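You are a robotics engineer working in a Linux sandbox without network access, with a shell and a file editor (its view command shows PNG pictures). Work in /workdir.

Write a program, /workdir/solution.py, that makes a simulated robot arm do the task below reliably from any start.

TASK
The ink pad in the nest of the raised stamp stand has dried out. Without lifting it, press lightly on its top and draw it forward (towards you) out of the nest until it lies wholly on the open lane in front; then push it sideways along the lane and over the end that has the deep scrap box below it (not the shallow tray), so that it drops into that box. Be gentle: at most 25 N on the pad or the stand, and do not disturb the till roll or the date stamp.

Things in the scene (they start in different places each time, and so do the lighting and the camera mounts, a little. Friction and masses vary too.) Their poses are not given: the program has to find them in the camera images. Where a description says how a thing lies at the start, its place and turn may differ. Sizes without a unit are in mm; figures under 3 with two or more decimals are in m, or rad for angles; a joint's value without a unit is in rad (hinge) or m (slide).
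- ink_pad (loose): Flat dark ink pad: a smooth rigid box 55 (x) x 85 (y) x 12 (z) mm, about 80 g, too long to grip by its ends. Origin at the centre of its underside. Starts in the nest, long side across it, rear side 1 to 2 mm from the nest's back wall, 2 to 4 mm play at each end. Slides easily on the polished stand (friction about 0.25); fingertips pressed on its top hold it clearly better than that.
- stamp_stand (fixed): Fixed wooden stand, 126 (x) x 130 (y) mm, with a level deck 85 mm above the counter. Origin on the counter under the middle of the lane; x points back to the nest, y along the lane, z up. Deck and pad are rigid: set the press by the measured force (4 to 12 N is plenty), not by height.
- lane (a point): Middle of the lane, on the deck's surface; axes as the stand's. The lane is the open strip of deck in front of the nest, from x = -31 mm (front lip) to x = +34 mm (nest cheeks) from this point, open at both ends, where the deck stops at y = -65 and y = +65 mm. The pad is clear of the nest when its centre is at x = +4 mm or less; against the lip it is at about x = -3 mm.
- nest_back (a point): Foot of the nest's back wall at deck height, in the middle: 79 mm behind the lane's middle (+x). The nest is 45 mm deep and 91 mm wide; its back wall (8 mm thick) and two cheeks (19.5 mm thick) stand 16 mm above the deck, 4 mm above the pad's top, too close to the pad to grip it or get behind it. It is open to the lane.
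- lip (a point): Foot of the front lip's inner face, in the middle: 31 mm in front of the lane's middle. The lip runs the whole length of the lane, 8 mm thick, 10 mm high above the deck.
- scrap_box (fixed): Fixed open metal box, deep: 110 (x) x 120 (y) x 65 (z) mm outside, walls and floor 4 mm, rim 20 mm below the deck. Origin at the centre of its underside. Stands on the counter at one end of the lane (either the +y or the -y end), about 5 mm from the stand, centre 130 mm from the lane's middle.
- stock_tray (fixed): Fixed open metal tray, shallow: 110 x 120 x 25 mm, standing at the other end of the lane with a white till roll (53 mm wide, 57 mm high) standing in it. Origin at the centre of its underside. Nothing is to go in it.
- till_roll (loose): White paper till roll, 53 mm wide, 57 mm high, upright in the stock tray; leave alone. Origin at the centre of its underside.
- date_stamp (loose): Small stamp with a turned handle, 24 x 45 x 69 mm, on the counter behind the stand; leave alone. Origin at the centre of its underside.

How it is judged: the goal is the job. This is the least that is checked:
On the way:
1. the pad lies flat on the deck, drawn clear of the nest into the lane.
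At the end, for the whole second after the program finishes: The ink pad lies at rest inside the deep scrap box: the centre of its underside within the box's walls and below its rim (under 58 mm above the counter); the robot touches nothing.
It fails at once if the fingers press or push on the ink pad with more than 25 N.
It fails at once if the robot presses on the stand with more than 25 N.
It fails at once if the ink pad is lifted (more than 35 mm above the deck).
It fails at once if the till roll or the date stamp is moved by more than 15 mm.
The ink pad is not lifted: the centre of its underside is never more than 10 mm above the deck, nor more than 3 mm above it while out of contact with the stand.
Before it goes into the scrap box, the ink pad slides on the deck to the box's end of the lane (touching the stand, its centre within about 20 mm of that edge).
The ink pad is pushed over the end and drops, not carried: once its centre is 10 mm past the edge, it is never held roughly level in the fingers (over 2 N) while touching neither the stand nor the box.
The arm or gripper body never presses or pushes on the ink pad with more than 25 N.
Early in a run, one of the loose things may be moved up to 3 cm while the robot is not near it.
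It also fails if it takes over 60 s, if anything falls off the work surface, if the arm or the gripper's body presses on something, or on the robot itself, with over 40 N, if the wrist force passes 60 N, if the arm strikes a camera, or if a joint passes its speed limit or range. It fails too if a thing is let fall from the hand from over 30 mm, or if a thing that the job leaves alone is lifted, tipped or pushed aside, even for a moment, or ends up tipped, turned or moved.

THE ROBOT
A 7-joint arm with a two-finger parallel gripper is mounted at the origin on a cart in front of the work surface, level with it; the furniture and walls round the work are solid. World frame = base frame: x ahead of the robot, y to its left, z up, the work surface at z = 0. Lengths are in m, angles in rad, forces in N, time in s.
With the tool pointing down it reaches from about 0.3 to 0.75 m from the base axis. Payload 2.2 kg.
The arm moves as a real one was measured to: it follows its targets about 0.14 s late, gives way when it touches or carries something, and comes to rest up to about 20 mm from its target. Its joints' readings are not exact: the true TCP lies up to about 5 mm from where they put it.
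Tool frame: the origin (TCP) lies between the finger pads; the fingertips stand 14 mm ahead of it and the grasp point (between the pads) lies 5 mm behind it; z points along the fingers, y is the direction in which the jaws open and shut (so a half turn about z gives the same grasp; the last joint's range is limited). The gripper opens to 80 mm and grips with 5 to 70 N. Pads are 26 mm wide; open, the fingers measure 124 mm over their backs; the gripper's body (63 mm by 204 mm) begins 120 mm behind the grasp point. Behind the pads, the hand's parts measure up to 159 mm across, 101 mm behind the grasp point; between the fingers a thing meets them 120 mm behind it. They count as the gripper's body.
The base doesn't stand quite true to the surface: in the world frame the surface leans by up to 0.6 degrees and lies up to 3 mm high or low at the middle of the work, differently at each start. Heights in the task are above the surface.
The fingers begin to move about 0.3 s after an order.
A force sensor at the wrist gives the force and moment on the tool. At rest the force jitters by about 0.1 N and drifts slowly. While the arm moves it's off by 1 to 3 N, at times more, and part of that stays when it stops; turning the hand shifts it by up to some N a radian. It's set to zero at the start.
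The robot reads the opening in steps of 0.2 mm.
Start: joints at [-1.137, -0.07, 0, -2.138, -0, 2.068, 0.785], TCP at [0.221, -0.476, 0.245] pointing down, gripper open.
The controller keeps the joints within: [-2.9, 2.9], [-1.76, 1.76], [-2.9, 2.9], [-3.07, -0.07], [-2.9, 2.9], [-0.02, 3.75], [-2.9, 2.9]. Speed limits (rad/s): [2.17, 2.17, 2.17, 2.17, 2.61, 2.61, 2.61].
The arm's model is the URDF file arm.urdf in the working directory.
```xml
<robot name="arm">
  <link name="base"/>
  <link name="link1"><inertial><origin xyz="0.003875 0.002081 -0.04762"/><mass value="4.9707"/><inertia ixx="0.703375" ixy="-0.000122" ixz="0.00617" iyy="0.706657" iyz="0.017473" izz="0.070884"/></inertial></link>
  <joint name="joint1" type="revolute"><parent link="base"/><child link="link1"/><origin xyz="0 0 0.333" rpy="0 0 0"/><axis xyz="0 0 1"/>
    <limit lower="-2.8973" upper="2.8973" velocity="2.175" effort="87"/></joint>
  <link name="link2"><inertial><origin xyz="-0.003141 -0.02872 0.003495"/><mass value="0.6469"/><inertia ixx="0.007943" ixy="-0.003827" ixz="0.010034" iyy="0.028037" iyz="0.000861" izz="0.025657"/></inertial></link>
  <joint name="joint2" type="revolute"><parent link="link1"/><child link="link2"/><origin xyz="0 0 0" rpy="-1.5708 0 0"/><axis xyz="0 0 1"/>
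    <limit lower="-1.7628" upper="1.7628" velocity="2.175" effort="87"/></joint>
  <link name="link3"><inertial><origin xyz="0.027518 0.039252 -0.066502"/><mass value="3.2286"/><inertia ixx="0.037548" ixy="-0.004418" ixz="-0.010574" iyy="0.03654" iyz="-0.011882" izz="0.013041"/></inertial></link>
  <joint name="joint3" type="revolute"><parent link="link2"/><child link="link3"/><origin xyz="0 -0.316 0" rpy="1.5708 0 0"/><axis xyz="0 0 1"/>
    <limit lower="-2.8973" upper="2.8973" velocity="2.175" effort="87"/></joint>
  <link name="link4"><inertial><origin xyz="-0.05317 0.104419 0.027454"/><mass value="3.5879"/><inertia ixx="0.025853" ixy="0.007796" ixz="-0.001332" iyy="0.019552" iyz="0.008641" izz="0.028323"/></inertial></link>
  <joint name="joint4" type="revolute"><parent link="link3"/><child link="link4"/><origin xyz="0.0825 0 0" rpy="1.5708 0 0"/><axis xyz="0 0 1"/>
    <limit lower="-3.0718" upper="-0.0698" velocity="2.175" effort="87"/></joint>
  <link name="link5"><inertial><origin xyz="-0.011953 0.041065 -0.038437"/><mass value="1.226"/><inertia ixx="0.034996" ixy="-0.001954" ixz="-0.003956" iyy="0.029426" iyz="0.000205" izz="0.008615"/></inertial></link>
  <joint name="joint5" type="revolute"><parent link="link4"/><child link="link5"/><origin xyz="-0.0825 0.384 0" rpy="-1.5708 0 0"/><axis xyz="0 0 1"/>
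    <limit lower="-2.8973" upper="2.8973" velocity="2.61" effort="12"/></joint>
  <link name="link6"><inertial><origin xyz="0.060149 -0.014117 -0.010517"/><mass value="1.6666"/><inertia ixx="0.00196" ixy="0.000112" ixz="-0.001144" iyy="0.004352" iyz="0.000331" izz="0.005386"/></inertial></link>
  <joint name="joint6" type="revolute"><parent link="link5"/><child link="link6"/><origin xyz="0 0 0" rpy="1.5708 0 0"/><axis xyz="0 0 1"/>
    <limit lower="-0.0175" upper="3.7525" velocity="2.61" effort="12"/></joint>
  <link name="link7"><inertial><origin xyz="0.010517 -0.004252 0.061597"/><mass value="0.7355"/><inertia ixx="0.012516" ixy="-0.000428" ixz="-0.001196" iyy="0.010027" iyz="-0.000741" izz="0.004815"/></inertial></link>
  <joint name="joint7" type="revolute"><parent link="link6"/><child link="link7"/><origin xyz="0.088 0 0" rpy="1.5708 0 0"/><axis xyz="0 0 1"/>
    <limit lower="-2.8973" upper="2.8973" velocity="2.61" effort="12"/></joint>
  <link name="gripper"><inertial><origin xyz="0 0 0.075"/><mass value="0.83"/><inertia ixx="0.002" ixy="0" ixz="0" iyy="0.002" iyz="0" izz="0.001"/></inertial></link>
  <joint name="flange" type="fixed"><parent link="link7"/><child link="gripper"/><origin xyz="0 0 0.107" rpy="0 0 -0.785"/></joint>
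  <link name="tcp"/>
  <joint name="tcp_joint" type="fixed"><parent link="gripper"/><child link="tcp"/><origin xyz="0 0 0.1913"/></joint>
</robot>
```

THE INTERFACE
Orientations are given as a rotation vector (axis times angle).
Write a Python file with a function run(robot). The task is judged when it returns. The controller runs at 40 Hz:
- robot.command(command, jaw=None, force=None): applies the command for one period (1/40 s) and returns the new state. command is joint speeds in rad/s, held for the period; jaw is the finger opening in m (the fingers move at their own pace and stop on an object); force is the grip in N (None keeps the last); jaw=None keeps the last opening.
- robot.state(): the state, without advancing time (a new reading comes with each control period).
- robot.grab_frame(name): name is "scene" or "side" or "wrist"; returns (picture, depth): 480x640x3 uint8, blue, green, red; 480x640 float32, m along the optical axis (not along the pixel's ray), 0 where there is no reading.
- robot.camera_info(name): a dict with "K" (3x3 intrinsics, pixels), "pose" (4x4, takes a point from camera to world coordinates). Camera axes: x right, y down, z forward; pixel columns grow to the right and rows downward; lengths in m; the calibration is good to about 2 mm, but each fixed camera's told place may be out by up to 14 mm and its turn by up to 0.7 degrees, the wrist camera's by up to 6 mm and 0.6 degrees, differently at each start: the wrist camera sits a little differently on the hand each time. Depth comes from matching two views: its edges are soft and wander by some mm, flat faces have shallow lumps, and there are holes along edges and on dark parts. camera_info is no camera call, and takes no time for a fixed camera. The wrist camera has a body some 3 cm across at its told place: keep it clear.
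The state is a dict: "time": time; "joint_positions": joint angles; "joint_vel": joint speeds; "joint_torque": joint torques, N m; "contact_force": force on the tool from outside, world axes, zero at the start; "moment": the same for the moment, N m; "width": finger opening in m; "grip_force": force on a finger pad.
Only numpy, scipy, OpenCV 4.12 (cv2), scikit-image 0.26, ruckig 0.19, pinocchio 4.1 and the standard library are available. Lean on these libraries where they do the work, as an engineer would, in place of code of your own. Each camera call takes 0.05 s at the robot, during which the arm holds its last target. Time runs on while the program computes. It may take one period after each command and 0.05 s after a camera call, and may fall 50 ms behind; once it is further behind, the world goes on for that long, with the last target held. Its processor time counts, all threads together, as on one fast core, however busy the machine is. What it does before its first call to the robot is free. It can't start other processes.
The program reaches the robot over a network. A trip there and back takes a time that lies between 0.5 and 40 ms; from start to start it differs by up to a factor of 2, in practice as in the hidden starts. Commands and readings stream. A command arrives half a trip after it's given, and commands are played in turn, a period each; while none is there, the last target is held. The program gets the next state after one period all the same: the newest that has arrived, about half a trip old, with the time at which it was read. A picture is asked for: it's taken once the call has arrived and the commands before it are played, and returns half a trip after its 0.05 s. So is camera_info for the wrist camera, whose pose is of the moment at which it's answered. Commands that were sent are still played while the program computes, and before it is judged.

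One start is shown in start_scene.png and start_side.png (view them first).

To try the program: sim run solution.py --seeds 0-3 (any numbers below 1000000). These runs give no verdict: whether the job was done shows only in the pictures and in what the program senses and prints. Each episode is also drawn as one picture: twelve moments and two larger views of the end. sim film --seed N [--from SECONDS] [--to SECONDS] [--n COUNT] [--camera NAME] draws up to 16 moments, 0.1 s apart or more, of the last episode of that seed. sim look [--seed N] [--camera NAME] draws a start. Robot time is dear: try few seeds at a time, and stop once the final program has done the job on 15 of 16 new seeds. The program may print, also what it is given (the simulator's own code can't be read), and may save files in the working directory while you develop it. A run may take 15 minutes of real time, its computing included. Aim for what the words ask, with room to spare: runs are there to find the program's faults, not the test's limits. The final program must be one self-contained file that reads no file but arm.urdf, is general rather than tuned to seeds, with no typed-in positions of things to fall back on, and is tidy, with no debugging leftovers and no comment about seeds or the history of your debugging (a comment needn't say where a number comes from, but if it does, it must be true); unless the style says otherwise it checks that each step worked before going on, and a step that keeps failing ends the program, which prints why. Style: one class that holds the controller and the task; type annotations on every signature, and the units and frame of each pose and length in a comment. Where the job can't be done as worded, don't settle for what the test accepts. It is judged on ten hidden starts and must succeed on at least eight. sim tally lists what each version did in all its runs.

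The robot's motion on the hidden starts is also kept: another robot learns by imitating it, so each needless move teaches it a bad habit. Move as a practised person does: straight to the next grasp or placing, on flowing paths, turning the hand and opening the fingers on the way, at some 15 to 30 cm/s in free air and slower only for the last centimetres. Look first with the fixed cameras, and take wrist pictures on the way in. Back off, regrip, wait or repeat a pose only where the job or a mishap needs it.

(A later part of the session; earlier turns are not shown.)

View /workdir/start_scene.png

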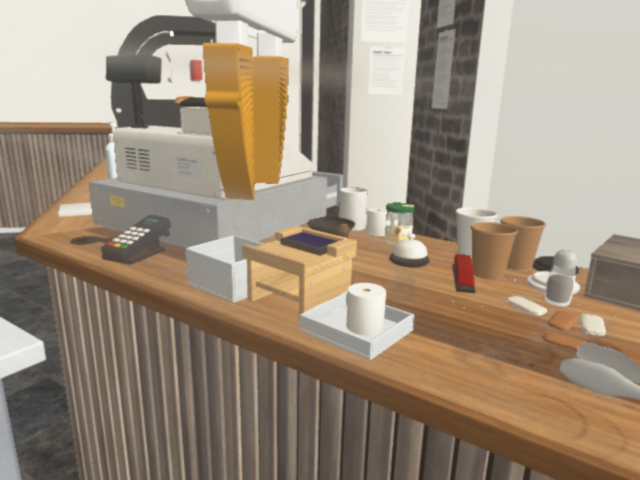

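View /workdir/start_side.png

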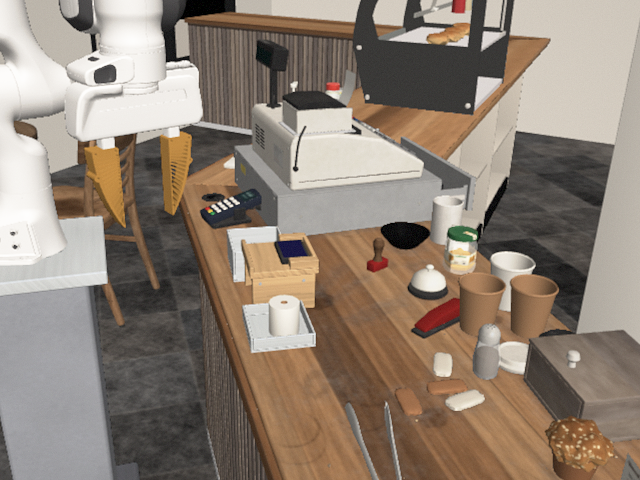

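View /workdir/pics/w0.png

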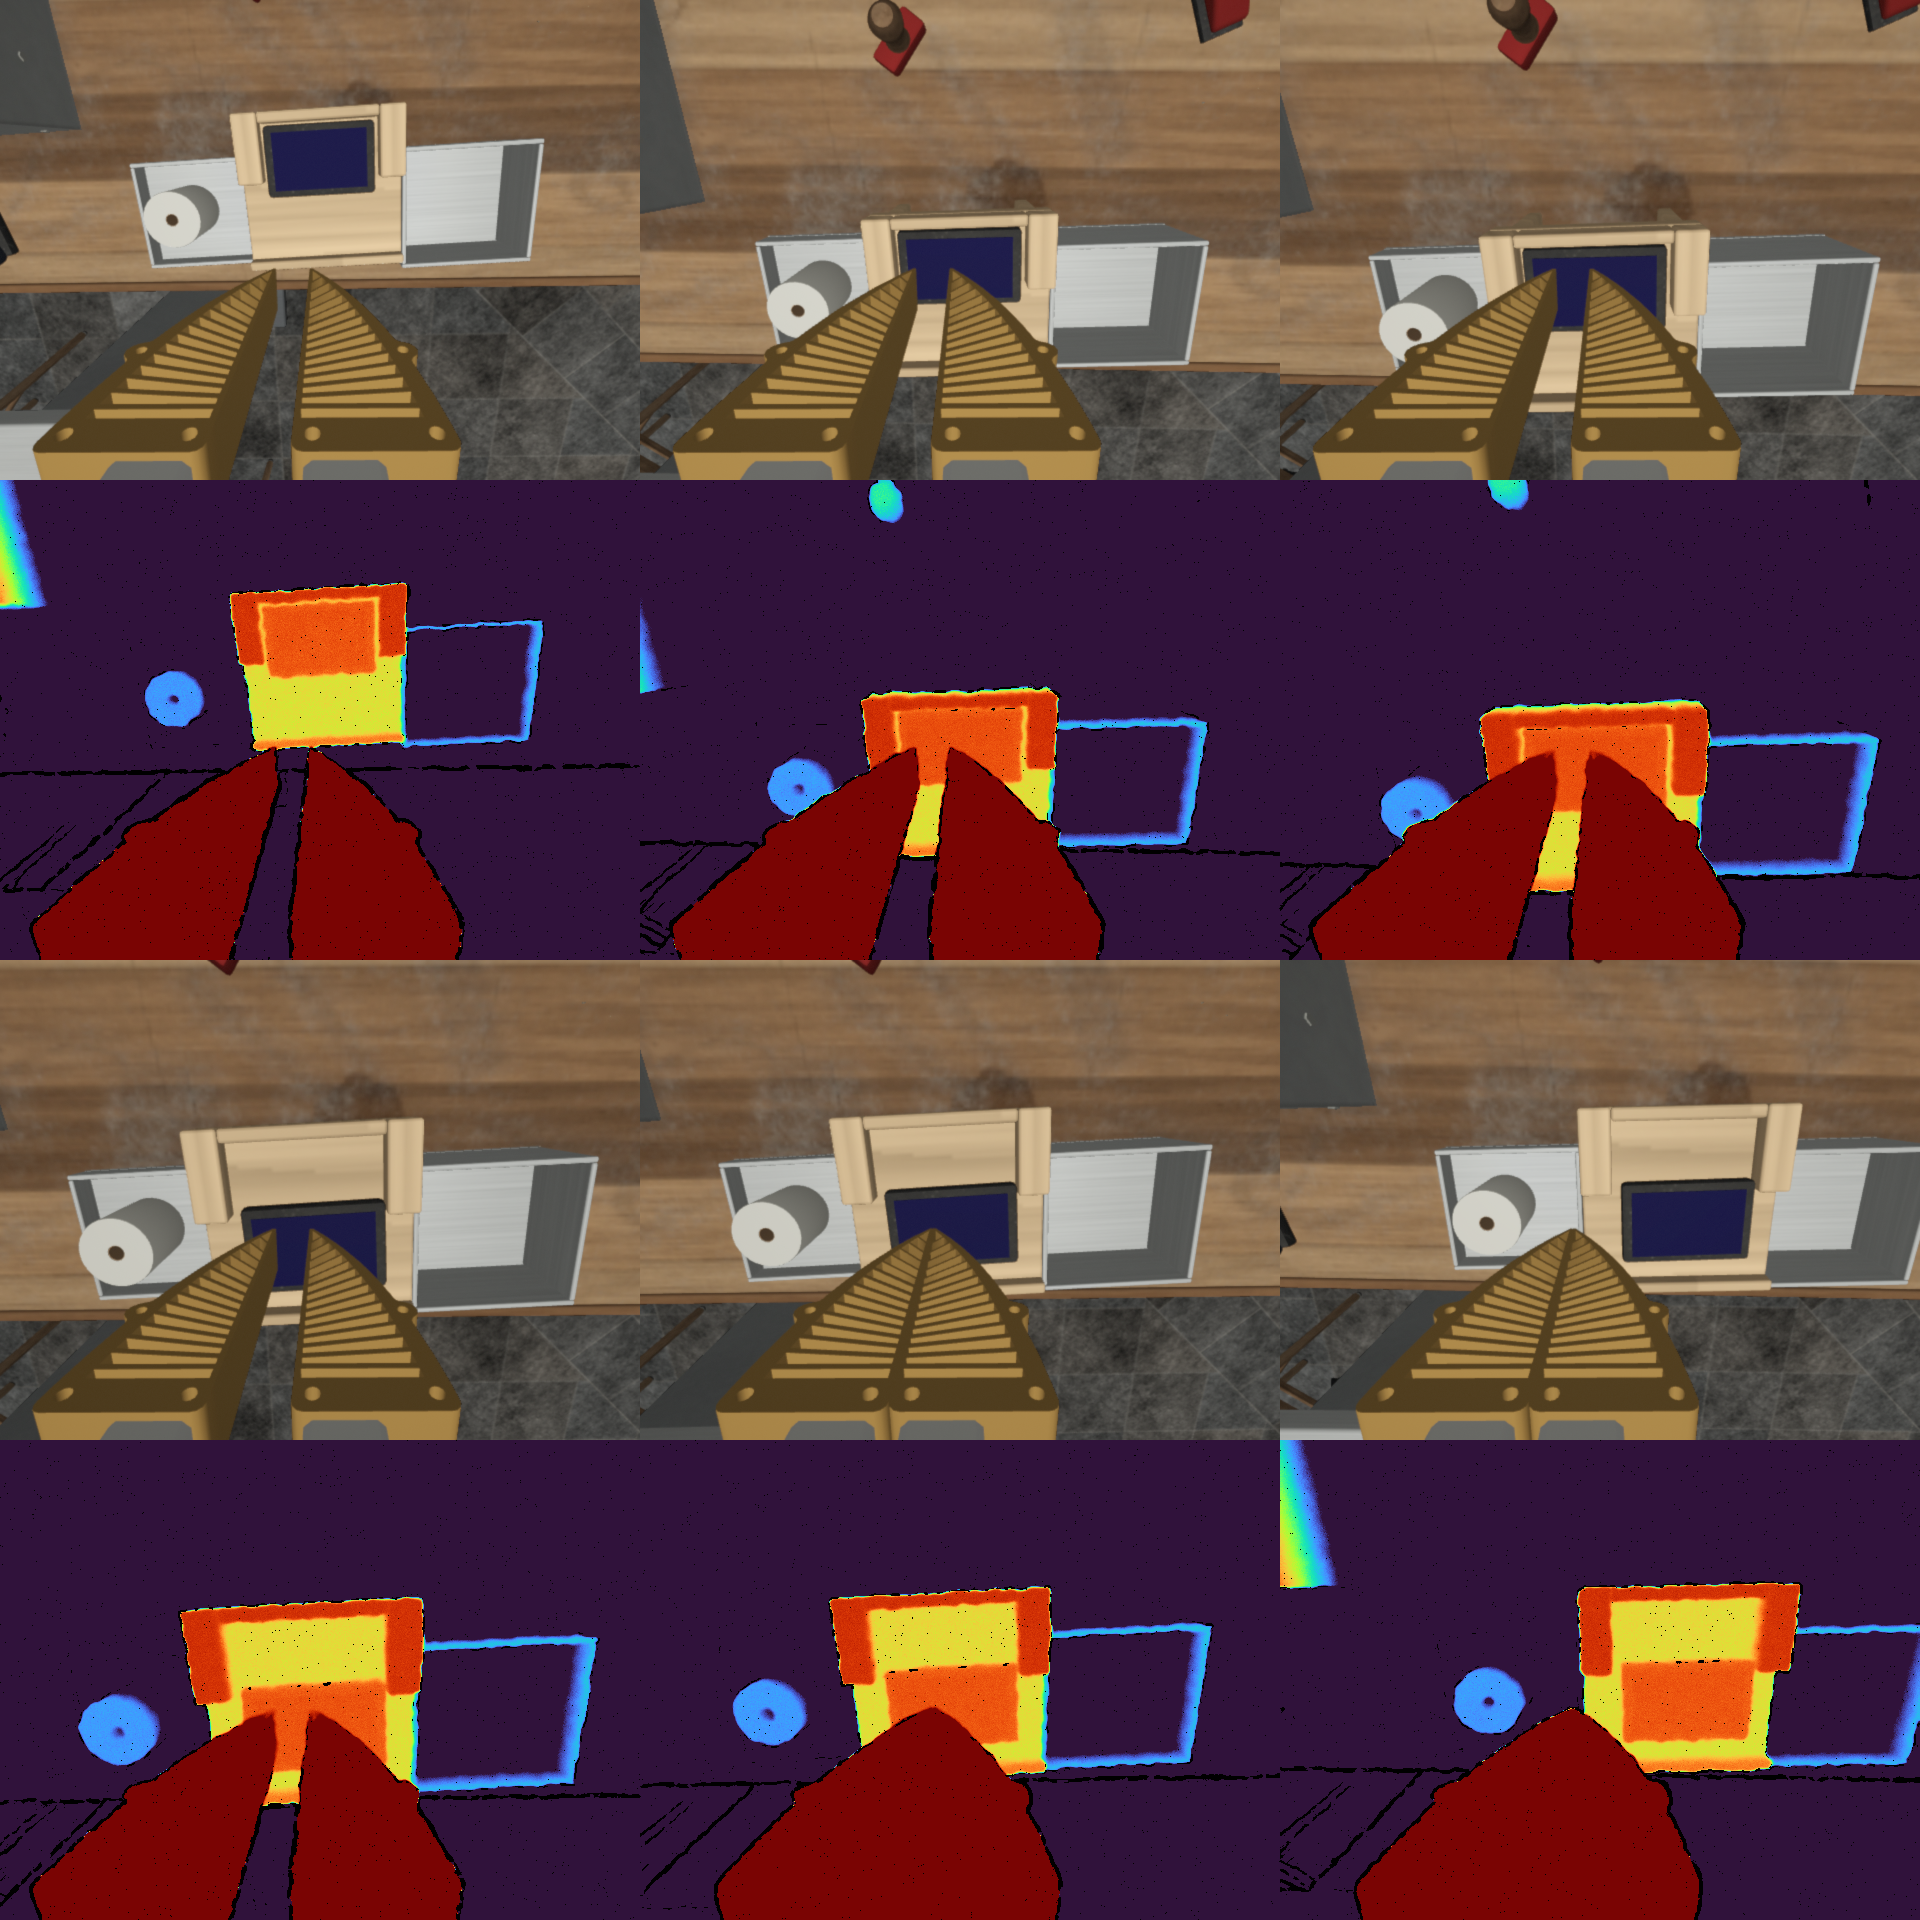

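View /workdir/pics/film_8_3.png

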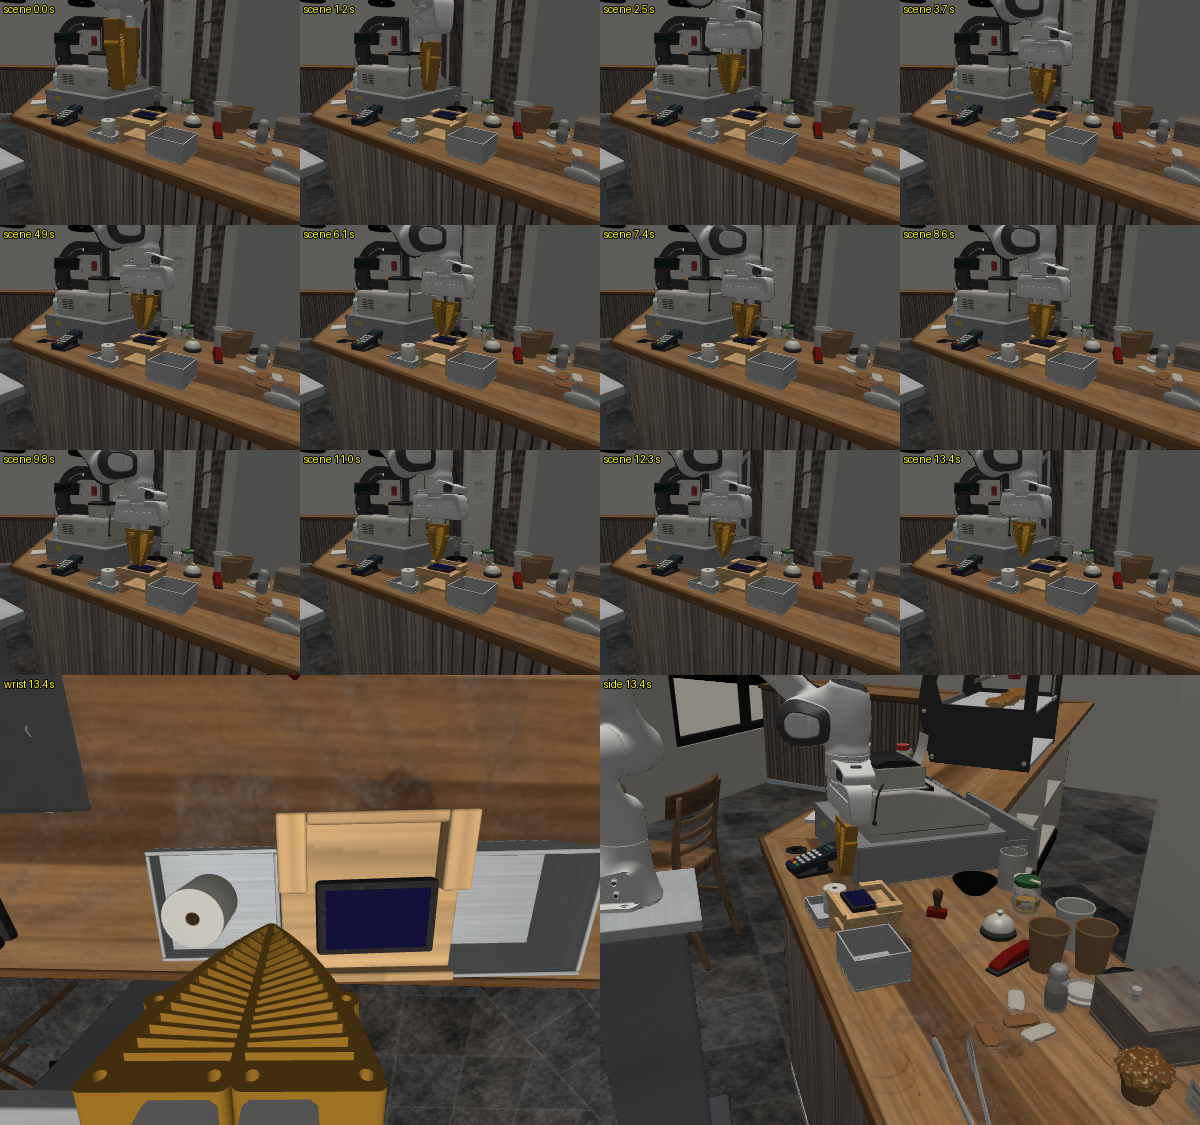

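```bash
cd /workdir; cat > dev/ident.py <<'E'
import numpy as np, pickle, glob, pinocchio as pin
from scipy.optimize import least_squares
from scipy.signal import savgol_filter
np.set_printoptions(linewidth=200,suppress=True,precision=3)
m=pin.buildModelFromUrdf('arm.urdf');D=m.createData();F=m.getFrameId('tcp')
Kq=np.array([40,30,50,25,35,25,10.]);Kx=np.array([400,400,400,15,15,15.])
for f in sorted(glob.glob('data/p_*.pkl')):
    d=pickle.load(open(f,'rb'));L=np.array(d['log'])
    qt=L[:,10:17];q=L[:,17:24];tau=L[:,28:35]
    qd=savgol_filter(q,7,2,deriv=1,delta=.025,axis=0)
    for i in range(0,len(L),12):
        g=pin.computeGeneralizedGravity(m,D,q[i])
        J=pin.computeFrameJacobian(m,D,q[i],F,pin.LOCAL_WORLD_ALIGNED)
        J[:3]+=np.cross(J[3:].T,[0,0,.19]).T
        K=np.diag(Kq)+J.T@np.diag(Kx)@J
        print('%.2f'%L[i,0],qd[i],(tau[i]-g).round(2),(K@(qt[i]-q[i]-.14*qd[i])).round(2))
    T=None
    for (im,dep),info,s in d['pics']:
        pin.framesForwardKinematics(m,D,s['joint_positions']);T=np.linalg.inv(D.oMf[F].homogeneous)@info['pose'];print(T[:3,3]*1e3,pin.log3(T[:3,:3]))
E
python3 dev/ident.py
```

```text
0.28 [ 0.     0.    -0.001 -0.    -0.    -0.     0.   ] [-0.29 -0.34 -0.3   0.12 -0.    0.02 -0.09] [ 0.01 -0.06  0.02 -0.04  0.    0.06 -0.  ]
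0.57 [ 0.033 -0.     0.053 -0.022 -0.    -0.    -0.138] [ 1.35 -0.36  1.09 -0.33  0.05  0.24 -0.44] [ 1.92 -0.06  1.63 -0.57 -0.01  0.25 -0.52]
0.88 [ 0.222  0.     0.192 -0.119  0.     0.114 -0.526] [ 1.5  -0.56  1.21 -0.41  0.37  0.55 -0.4 ] [ 1.25 -0.35  0.85 -0.62  0.16  0.53 -0.56]
1.18 [ 0.313  0.066  0.264 -0.078 -0.     0.16  -0.717] [-0.04  0.37 -0.22 -0.09  0.49  0.55 -0.34] [-1.06  0.73 -1.38 -0.03  0.19  0.47 -0.44]
1.48 [ 0.215  0.147  0.194  0.001 -0.     0.144 -0.567] [-1.14 -0.31 -1.2   1.3   0.    0.49 -0.3 ] [-2.16  0.   -2.33  1.67 -0.23  0.4  -0.24]
1.77 [ 0.05   0.075  0.047  0.052 -0.     0.018 -0.202] [-0.98 -0.71 -1.01  1.68 -0.44  0.53 -0.32] [-1.24 -0.33 -1.32  1.78 -0.47  0.47 -0.16]
2.08 [ 0.     0.001 -0.     0.006 -0.    -0.    -0.019] [-0.22 -0.23 -0.26  1.4  -0.48  0.42 -0.37] [ 0.    0.15 -0.06  1.33 -0.48  0.41 -0.29]
2.38 [-0.     0.    -0.     0.     0.     0.    -0.001] [-0.24 -0.26 -0.28  1.45 -0.49  0.44 -0.39] [ 0.01  0.12 -0.04  1.39 -0.49  0.43 -0.32]
2.73 [-0. -0.  0.  0.  0. -0. -0.] [-0.24 -0.25 -0.26  1.44 -0.5   0.45 -0.38] [ 0.01  0.12 -0.04  1.39 -0.49  0.43 -0.32]
3.02 [0.013 0.089 0.022 0.055 0.    0.05  0.   ] [ 0.97  1.23  0.8   1.37 -0.79  0.55 -0.11] [ 1.34  2.06  1.12  1.52 -0.85  0.53  0.02]
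3.33 [ 0.113  0.39   0.044  0.265 -0.121  0.108  0.192] [ 0.57  0.85  0.4   1.38 -1.05  0.51  0.4 ] [ 0.38  1.69  0.13  2.24 -0.94  0.38  0.46]
3.62 [ 0.068  0.282  0.002  0.226 -0.058  0.02   0.091] [-0.43 -2.04 -0.17  1.57 -1.05  0.51  0.36] [-0.51 -1.69 -0.27  2.15 -0.93  0.43  0.41]
3.92 [ 0.     0.003  0.     0.021 -0.     0.     0.   ] [ 0.   -0.92  0.1   1.34 -1.06  0.29  0.38] [ 0.31 -0.49  0.3   1.24 -1.03  0.25  0.46]
4.22 [ 0. -0.  0.  0.  0.  0. -0.] [ 0.02 -0.9   0.11  1.36 -1.05  0.3   0.37] [ 0.3  -0.5   0.3   1.3  -1.03  0.26  0.46]
4.58 [ 0.    -0.     0.    -0.    -0.001  0.     0.   ] [ 0.03 -0.92  0.1   1.37 -1.05  0.29  0.37] [ 0.3  -0.37  0.29  1.21 -1.04  0.27  0.46]
4.88 [ 0.     0.017  0.     0.    -0.01   0.003  0.007] [ 0.04  0.18 -0.01  0.53 -1.04  0.52  0.39] [ 0.34  0.65  0.19  0.44 -1.04  0.5   0.47]
5.18 [ 0.     0.044 -0.    -0.    -0.012  0.039  0.007] [ 0.07 -0.15 -0.05  0.36 -1.05  0.55  0.39] [ 0.39  0.22  0.16  0.37 -1.03  0.5   0.46]
5.48 [-0.     0.038  0.     0.    -0.011  0.036  0.007] [ 0.14 -0.2  -0.11  0.1  -1.07  0.52  0.39] [ 0.43  0.2   0.1   0.09 -1.03  0.49  0.46]
5.78 [ 0.     0.038  0.     0.    -0.012  0.036  0.007] [ 0.18 -0.13 -0.18 -0.21 -1.06  0.51  0.39] [ 0.48  0.27  0.03 -0.21 -1.03  0.49  0.46]
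6.08 [-0.     0.036 -0.    -0.005 -0.012  0.04   0.008] [ 0.2  -0.15 -0.27 -0.37 -1.06  0.52  0.41] [ 0.51  0.23 -0.06 -0.37 -1.03  0.49  0.46]
6.38 [ 0.     0.032 -0.    -0.012 -0.012  0.042  0.008] [ 0.2  -0.15 -0.36 -0.33 -1.05  0.53  0.38] [ 0.51  0.22 -0.17 -0.35 -1.03  0.49  0.46]
6.68 [ 0.    -0.     0.     0.    -0.001  0.003  0.004] [ 0.24  0.71 -0.48 -0.87 -1.09  0.52  0.37] [ 0.54  1.12 -0.27 -0.96 -1.08  0.49  0.45]
6.98 [ 0.  0.  0.  0. -0. -0.  0.] [ 0.24  0.72 -0.49 -0.88 -1.09  0.53  0.37] [ 0.54  1.11 -0.27 -0.95 -1.08  0.5   0.45]
7.28 [ 0. -0.  0. -0.  0.  0.  0.] [ 0.25  0.71 -0.48 -0.88 -1.08  0.52  0.37] [ 0.54  1.11 -0.27 -0.95 -1.08  0.5   0.45]
7.63 [ 0.    -0.001 -0.001 -0.007  0.     0.011  0.   ] [-0.97  0.23 -1.42 -2.01 -0.96  0.45  0.28] [-0.82  0.58 -1.32 -2.25 -0.95  0.41  0.33]
7.93 [-0.007 -0.05  -0.012 -0.084  0.     0.081 -0.   ] [-2.71  0.24 -2.61 -3.12 -0.72 -0.22  0.08] [-2.44  0.49 -2.4  -3.46 -0.71 -0.33  0.12]
8.23 [-0.045 -0.082 -0.007 -0.122 -0.     0.045 -0.   ] [-1.99  0.28 -1.96 -3.2  -0.5  -0.29 -0.3 ] [-1.51  0.44 -1.56 -3.51 -0.49 -0.33 -0.27]
8.53 [-0.036 -0.086 -0.007 -0.124  0.     0.039 -0.04 ] [-2.21  0.27 -2.16 -3.13 -0.14 -0.29 -0.37] [-1.8   0.4  -1.83 -3.42 -0.12 -0.3  -0.29]
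8.83 [-0.022 -0.055 -0.006 -0.078 -0.     0.02  -0.022] [-1.72  0.3  -1.71 -2.74  0.07 -0.2  -0.35] [-1.24  0.57 -1.33 -2.84  0.09 -0.22 -0.27]
9.13 [-0.    -0.    -0.    -0.    -0.     0.001 -0.   ] [-1.77  0.16 -1.73 -2.99  0.08 -0.25 -0.35] [-1.48  0.52 -1.51 -3.05  0.08 -0.28 -0.29]
9.43 [ 0.  0. -0.  0.  0. -0. -0.] [-1.77  0.13 -1.73 -2.99  0.07 -0.24 -0.36] [-1.48  0.52 -1.51 -3.05  0.08 -0.27 -0.29]
9.78 [-0.002 -0.013  0.    -0.007  0.    -0.001 -0.006] [-1.81 -1.88 -1.55 -1.57  0.27 -0.45 -0.38] [-1.5  -2.09 -1.27 -1.23  0.34 -0.52 -0.31]
10.08 [-0.008 -0.131 -0.     0.    -0.    -0.12  -0.014] [-1.22 -3.2  -0.74  0.46  0.88 -0.43 -0.38] [-0.88 -2.54 -0.52  0.03  0.9  -0.4  -0.3 ]
10.38 [-0.    -0.007  0.    -0.001  0.    -0.006 -0.001] [-1.26 -2.15 -0.83 -0.4   0.92 -0.48 -0.39] [-0.98 -1.68 -0.63 -0.49  0.93 -0.5  -0.31]
10.74 [ 0.  0.  0. -0.  0. -0. -0.] [-1.24 -2.22 -0.83 -0.34  0.92 -0.46 -0.38] [-0.96 -1.85 -0.59 -0.4   0.92 -0.48 -0.31]
11.04 [ 0.007 -0.049  0.063 -0.099  0.036  0.     0.   ] [ 1.59 -3.74  1.59 -0.75  1.12 -0.13 -0.01] [ 2.05 -3.74  1.96 -1.08  1.12 -0.07  0.12]
11.34 [ 0.113 -0.196  0.092 -0.226  0.045  0.001  0.144] [-0.22 -3.08 -0.25 -0.14  1.11  0.53  0.39] [-0.86 -3.06 -1.   -0.48  1.03  0.61  0.43]
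11.64 [ 0.002 -0.046  0.    -0.048  0.005  0.01   0.001] [-0.62 -2.13 -0.54 -0.23  1.12  0.54  0.36] [-0.4  -1.81 -0.4  -0.31  1.13  0.52  0.45]
11.94 [ 0.     0.    -0.    -0.001  0.     0.001 -0.   ] [-0.6  -2.51 -0.57 -0.36  1.12  0.51  0.39] [-0.36 -2.11 -0.36 -0.41  1.13  0.5   0.45]
[  78.382   17.354 -172.14 ] [-0.21  -0.209  1.56 ]
[  78.38    17.352 -172.14 ] [-0.21  -0.209  1.56 ]
[  78.379   17.352 -172.138] [-0.21  -0.209  1.56 ]
[  78.38    17.35  -172.138] [-0.21  -0.209  1.56 ]
[  78.381   17.351 -172.14 ] [-0.21  -0.209  1.56 ]
[  78.378   17.349 -172.133] [-0.21  -0.209  1.56 ]
[  78.381   17.35  -172.139] [-0.21  -0.209  1.56 ]
0.33 [-0.    -0.    -0.001 -0.     0.    -0.     0.   ] [ 0.19 -0.25  0.18  0.11  0.02  0.03 -0.09] [ 0.01 -0.06  0.02 -0.04 -0.    0.06 -0.  ]
0.63 [ 0.033  0.012  0.053  0.     0.    -0.    -0.14 ] [ 1.77  0.36  1.55  0.06  0.05  0.28 -0.42] [ 1.87  0.78  1.59 -0.04 -0.02  0.3  -0.52]
0.93 [ 0.199  0.139  0.188  0.024  0.     0.124 -0.547] [ 1.77  0.91  1.54  1.63  0.14  0.57 -0.4 ] [ 1.05  1.38  0.72  1.89 -0.12  0.51 -0.56]
1.23 [ 0.241  0.367  0.254  0.287 -0.     0.08  -0.784] [ 0.35  0.53  0.24  1.73 -0.66  0.55 -0.33] [-1.1   1.35 -1.29  2.56 -1.06  0.4  -0.42]
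1.53 [ 0.158  0.402  0.183  0.38  -0.108  0.001 -0.596] [-0.62 -0.67 -0.58  1.57 -1.03  0.49 -0.3 ] [-2.04  0.06 -2.03  2.43 -1.11  0.33 -0.22]
1.83 [ 0.04   0.172  0.045  0.176 -0.044 -0.    -0.206] [-0.57 -1.44 -0.39  1.56 -1.05  0.1  -0.31] [-1.27 -1.09 -1.08  1.75 -0.99 -0.02 -0.15]
2.13 [ 0.     0.    -0.     0.012 -0.002 -0.    -0.019] [ 0.17 -0.51  0.31  1.5  -1.05 -0.07 -0.38] [-0.04 -0.17  0.1   1.31 -1.03 -0.13 -0.29]
2.43 [-0.    -0.    -0.    -0.    -0.     0.    -0.001] [ 0.17 -0.54  0.32  1.57 -1.03 -0.07 -0.38] [-0.03 -0.24  0.11  1.39 -1.04 -0.11 -0.31]
2.79 [-0. -0.  0. -0. -0.  0. -0.] [ 0.2  -0.54  0.32  1.58 -1.04 -0.06 -0.38] [-0.03 -0.24  0.11  1.39 -1.04 -0.11 -0.31]
3.09 [ 0.029  0.074  0.01   0.064 -0.026 -0.    -0.   ] [ 1.56  1.25  1.28  1.46 -1.04  0.16 -0.08] [ 1.51  2.02  1.16  1.53 -1.03  0.15  0.05]
3.39 [ 0.154  0.366  0.008  0.314 -0.096  0.022  0.157] [ 1.01  0.95  0.85  1.43 -1.04  0.54  0.41] [ 0.22  1.58  0.09  2.42 -0.97  0.47  0.47]
3.69 [ 0.079  0.27  -0.     0.257 -0.044 -0.     0.074] [-0.35 -2.14 -0.08  1.87 -1.03  0.47  0.36] [-1.06 -1.96 -0.64  2.48 -0.98  0.38  0.42]
3.99 [ 0.     0.004 -0.     0.027 -0.    -0.     0.   ] [ 0.25 -0.89  0.26  1.57 -1.03  0.15  0.39] [ 0.04 -0.46  0.04  1.3  -1.02  0.07  0.45]
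4.29 [ 0.  0. -0.  0.  0. -0.  0.] [ 0.25 -0.77  0.24  1.52 -1.03  0.13  0.37] [ 0.03 -0.44  0.03  1.34 -1.02  0.08  0.46]
4.64 [-0.  0.  0.  0. -0. -0.  0.] [ 0.27 -0.79  0.24  1.53 -1.04  0.14  0.37] [ 0.03 -0.3   0.02  1.24 -1.03  0.09  0.46]
4.94 [-0.     0.02  -0.    -0.    -0.006 -0.     0.003] [ 0.27  0.19  0.11  0.76 -1.05  0.36  0.38] [ 0.05  0.54 -0.1   0.61 -1.04  0.35  0.47]
5.24 [ 0.     0.036 -0.    -0.    -0.008  0.03   0.004] [ 0.32 -0.16  0.07  0.75 -1.03  0.53  0.37] [ 0.09  0.11 -0.12  0.63 -1.03  0.51  0.46]
5.54 [-0.     0.033  0.    -0.    -0.007  0.032  0.004] [ 0.36 -0.17  0.01  0.47 -1.04  0.54  0.38] [ 0.12  0.12 -0.19  0.35 -1.03  0.49  0.46]
5.84 [ 0.     0.033 -0.    -0.    -0.007  0.032  0.004] [ 0.38 -0.14 -0.06  0.2  -1.05  0.55  0.38] [ 0.15  0.16 -0.27  0.08 -1.03  0.49  0.46]
6.14 [ 0.     0.033 -0.    -0.    -0.008  0.033  0.004] [ 0.4  -0.15 -0.14 -0.02 -1.04  0.54  0.4 ] [ 0.18  0.15 -0.34 -0.15 -1.03  0.49  0.46]
6.44 [-0.    -0.    -0.    -0.    -0.     0.001  0.001] [ 0.43  0.81 -0.24 -0.6  -1.07  0.54  0.38] [ 0.21  1.16 -0.45 -0.8  -1.07  0.48  0.45]
6.74 [ 0.  0. -0.  0.  0. -0.  0.] [ 0.43  0.81 -0.23 -0.6  -1.06  0.54  0.37] [ 0.2   1.16 -0.45 -0.79 -1.07  0.49  0.45]
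7.04 [ 0.  0. -0.  0. -0. -0.  0.] [ 0.43  0.8  -0.23 -0.61 -1.06  0.53  0.39] [ 0.2   1.16 -0.45 -0.79 -1.07  0.49  0.45]
7.39 [-0.001 -0.005 -0.002 -0.014  0.     0.016 -0.   ] [-1.44  0.15 -1.51 -1.95 -1.01  0.52  0.29] [-1.85  0.45 -1.84 -2.28 -1.02  0.44  0.33]
7.69 [-0.038 -0.061 -0.    -0.108  0.     0.088  0.   ] [-2.33  0.3  -2.22 -2.69 -0.88 -0.12  0.04] [-2.54  0.46 -2.37 -3.22 -0.89 -0.28  0.09]
7.99 [-0.043 -0.09   0.    -0.142  0.     0.05  -0.   ] [-2.68  0.34 -2.47 -2.68 -0.74 -0.16 -0.23] [-2.77  0.45 -2.55 -3.18 -0.72 -0.23 -0.18]
8.29 [-0.051 -0.09   0.    -0.141  0.     0.05  -0.033] [-2.37  0.38 -2.3  -2.64 -0.51 -0.11 -0.36] [-2.41  0.47 -2.32 -3.11 -0.49 -0.17 -0.31]
8.59 [-0.019 -0.04   0.    -0.062  0.     0.022 -0.012] [-1.63  0.44 -1.76 -2.38 -0.37 -0.09 -0.36] [-1.73  0.68 -1.85 -2.63 -0.36 -0.14 -0.29]
8.89 [ 0. -0.  0.  0.  0. -0.  0.] [-1.83  0.31 -1.88 -2.65 -0.38 -0.14 -0.37] [-2.06  0.62 -2.09 -2.83 -0.37 -0.2  -0.29]
9.19 [-0. -0.  0.  0. -0. -0.  0.] [-1.81  0.3  -1.9  -2.66 -0.36 -0.13 -0.36] [-2.06  0.62 -2.09 -2.83 -0.37 -0.2  -0.29]
9.54 [-0.01  -0.019 -0.002 -0.007  0.    -0.006 -0.01 ] [-1.61 -2.98 -1.26 -0.35 -0.17 -0.39 -0.39] [-1.72 -3.27 -1.3  -0.18 -0.12 -0.47 -0.32]
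9.84 [-0.005 -0.109 -0.    -0.    -0.    -0.092 -0.006] [-0.72 -2.41 -0.3   0.18  0.22 -0.44 -0.39] [-0.89 -1.61 -0.52 -0.45  0.24 -0.46 -0.31]
10.14 [-0.    -0.     0.    -0.001  0.    -0.003 -0.   ] [-0.79 -2.16 -0.4  -0.11  0.21 -0.43 -0.39] [-1.01 -1.85 -0.6  -0.3   0.23 -0.48 -0.31]
10.50 [-0.    -0.    -0.    -0.002  0.    -0.     0.   ] [-0.7  -2.17 -0.29 -0.19  0.22 -0.44 -0.39] [-0.8  -1.93 -0.4  -0.43  0.25 -0.48 -0.3 ]
10.80 [ 0.019 -0.101  0.069 -0.177 -0.     0.     0.003] [ 2.28 -4.12  2.03 -0.47  0.75  0.31  0.23] [ 2.03 -4.33  1.76 -1.09  0.77  0.38  0.33]
11.10 [ 0.09  -0.207  0.051 -0.277  0.     0.065  0.127] [-0.47 -2.65 -0.29  0.16  1.1   0.56  0.37] [-1.63 -2.67 -1.45 -0.4   1.07  0.54  0.41]
11.40 [-0.    -0.023 -0.    -0.033  0.001  0.012  0.   ] [-0.47 -2.26 -0.28 -0.12  1.11  0.56  0.39] [-0.66 -2.01 -0.49 -0.31  1.13  0.5   0.46]
11.70 [ 0.    -0.    -0.    -0.     0.     0.001  0.   ] [-0.45 -2.5  -0.28 -0.18  1.14  0.55  0.39] [-0.64 -2.22 -0.47 -0.36  1.13  0.49  0.46]
[  78.386   17.355 -172.141] [-0.21  -0.209  1.56 ]
[  78.386   17.352 -172.142] [-0.21  -0.209  1.56 ]
[  78.386   17.352 -172.14 ] [-0.21  -0.209  1.56 ]
[  78.385   17.353 -172.141] [-0.21  -0.209  1.56 ]
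[  78.385   17.353 -172.14 ] [-0.21  -0.209  1.56 ]
[  78.383   17.352 -172.139] [-0.21  -0.209  1.56 ]
[  78.387   17.353 -172.146] [-0.21  -0.209  1.56 ]
```

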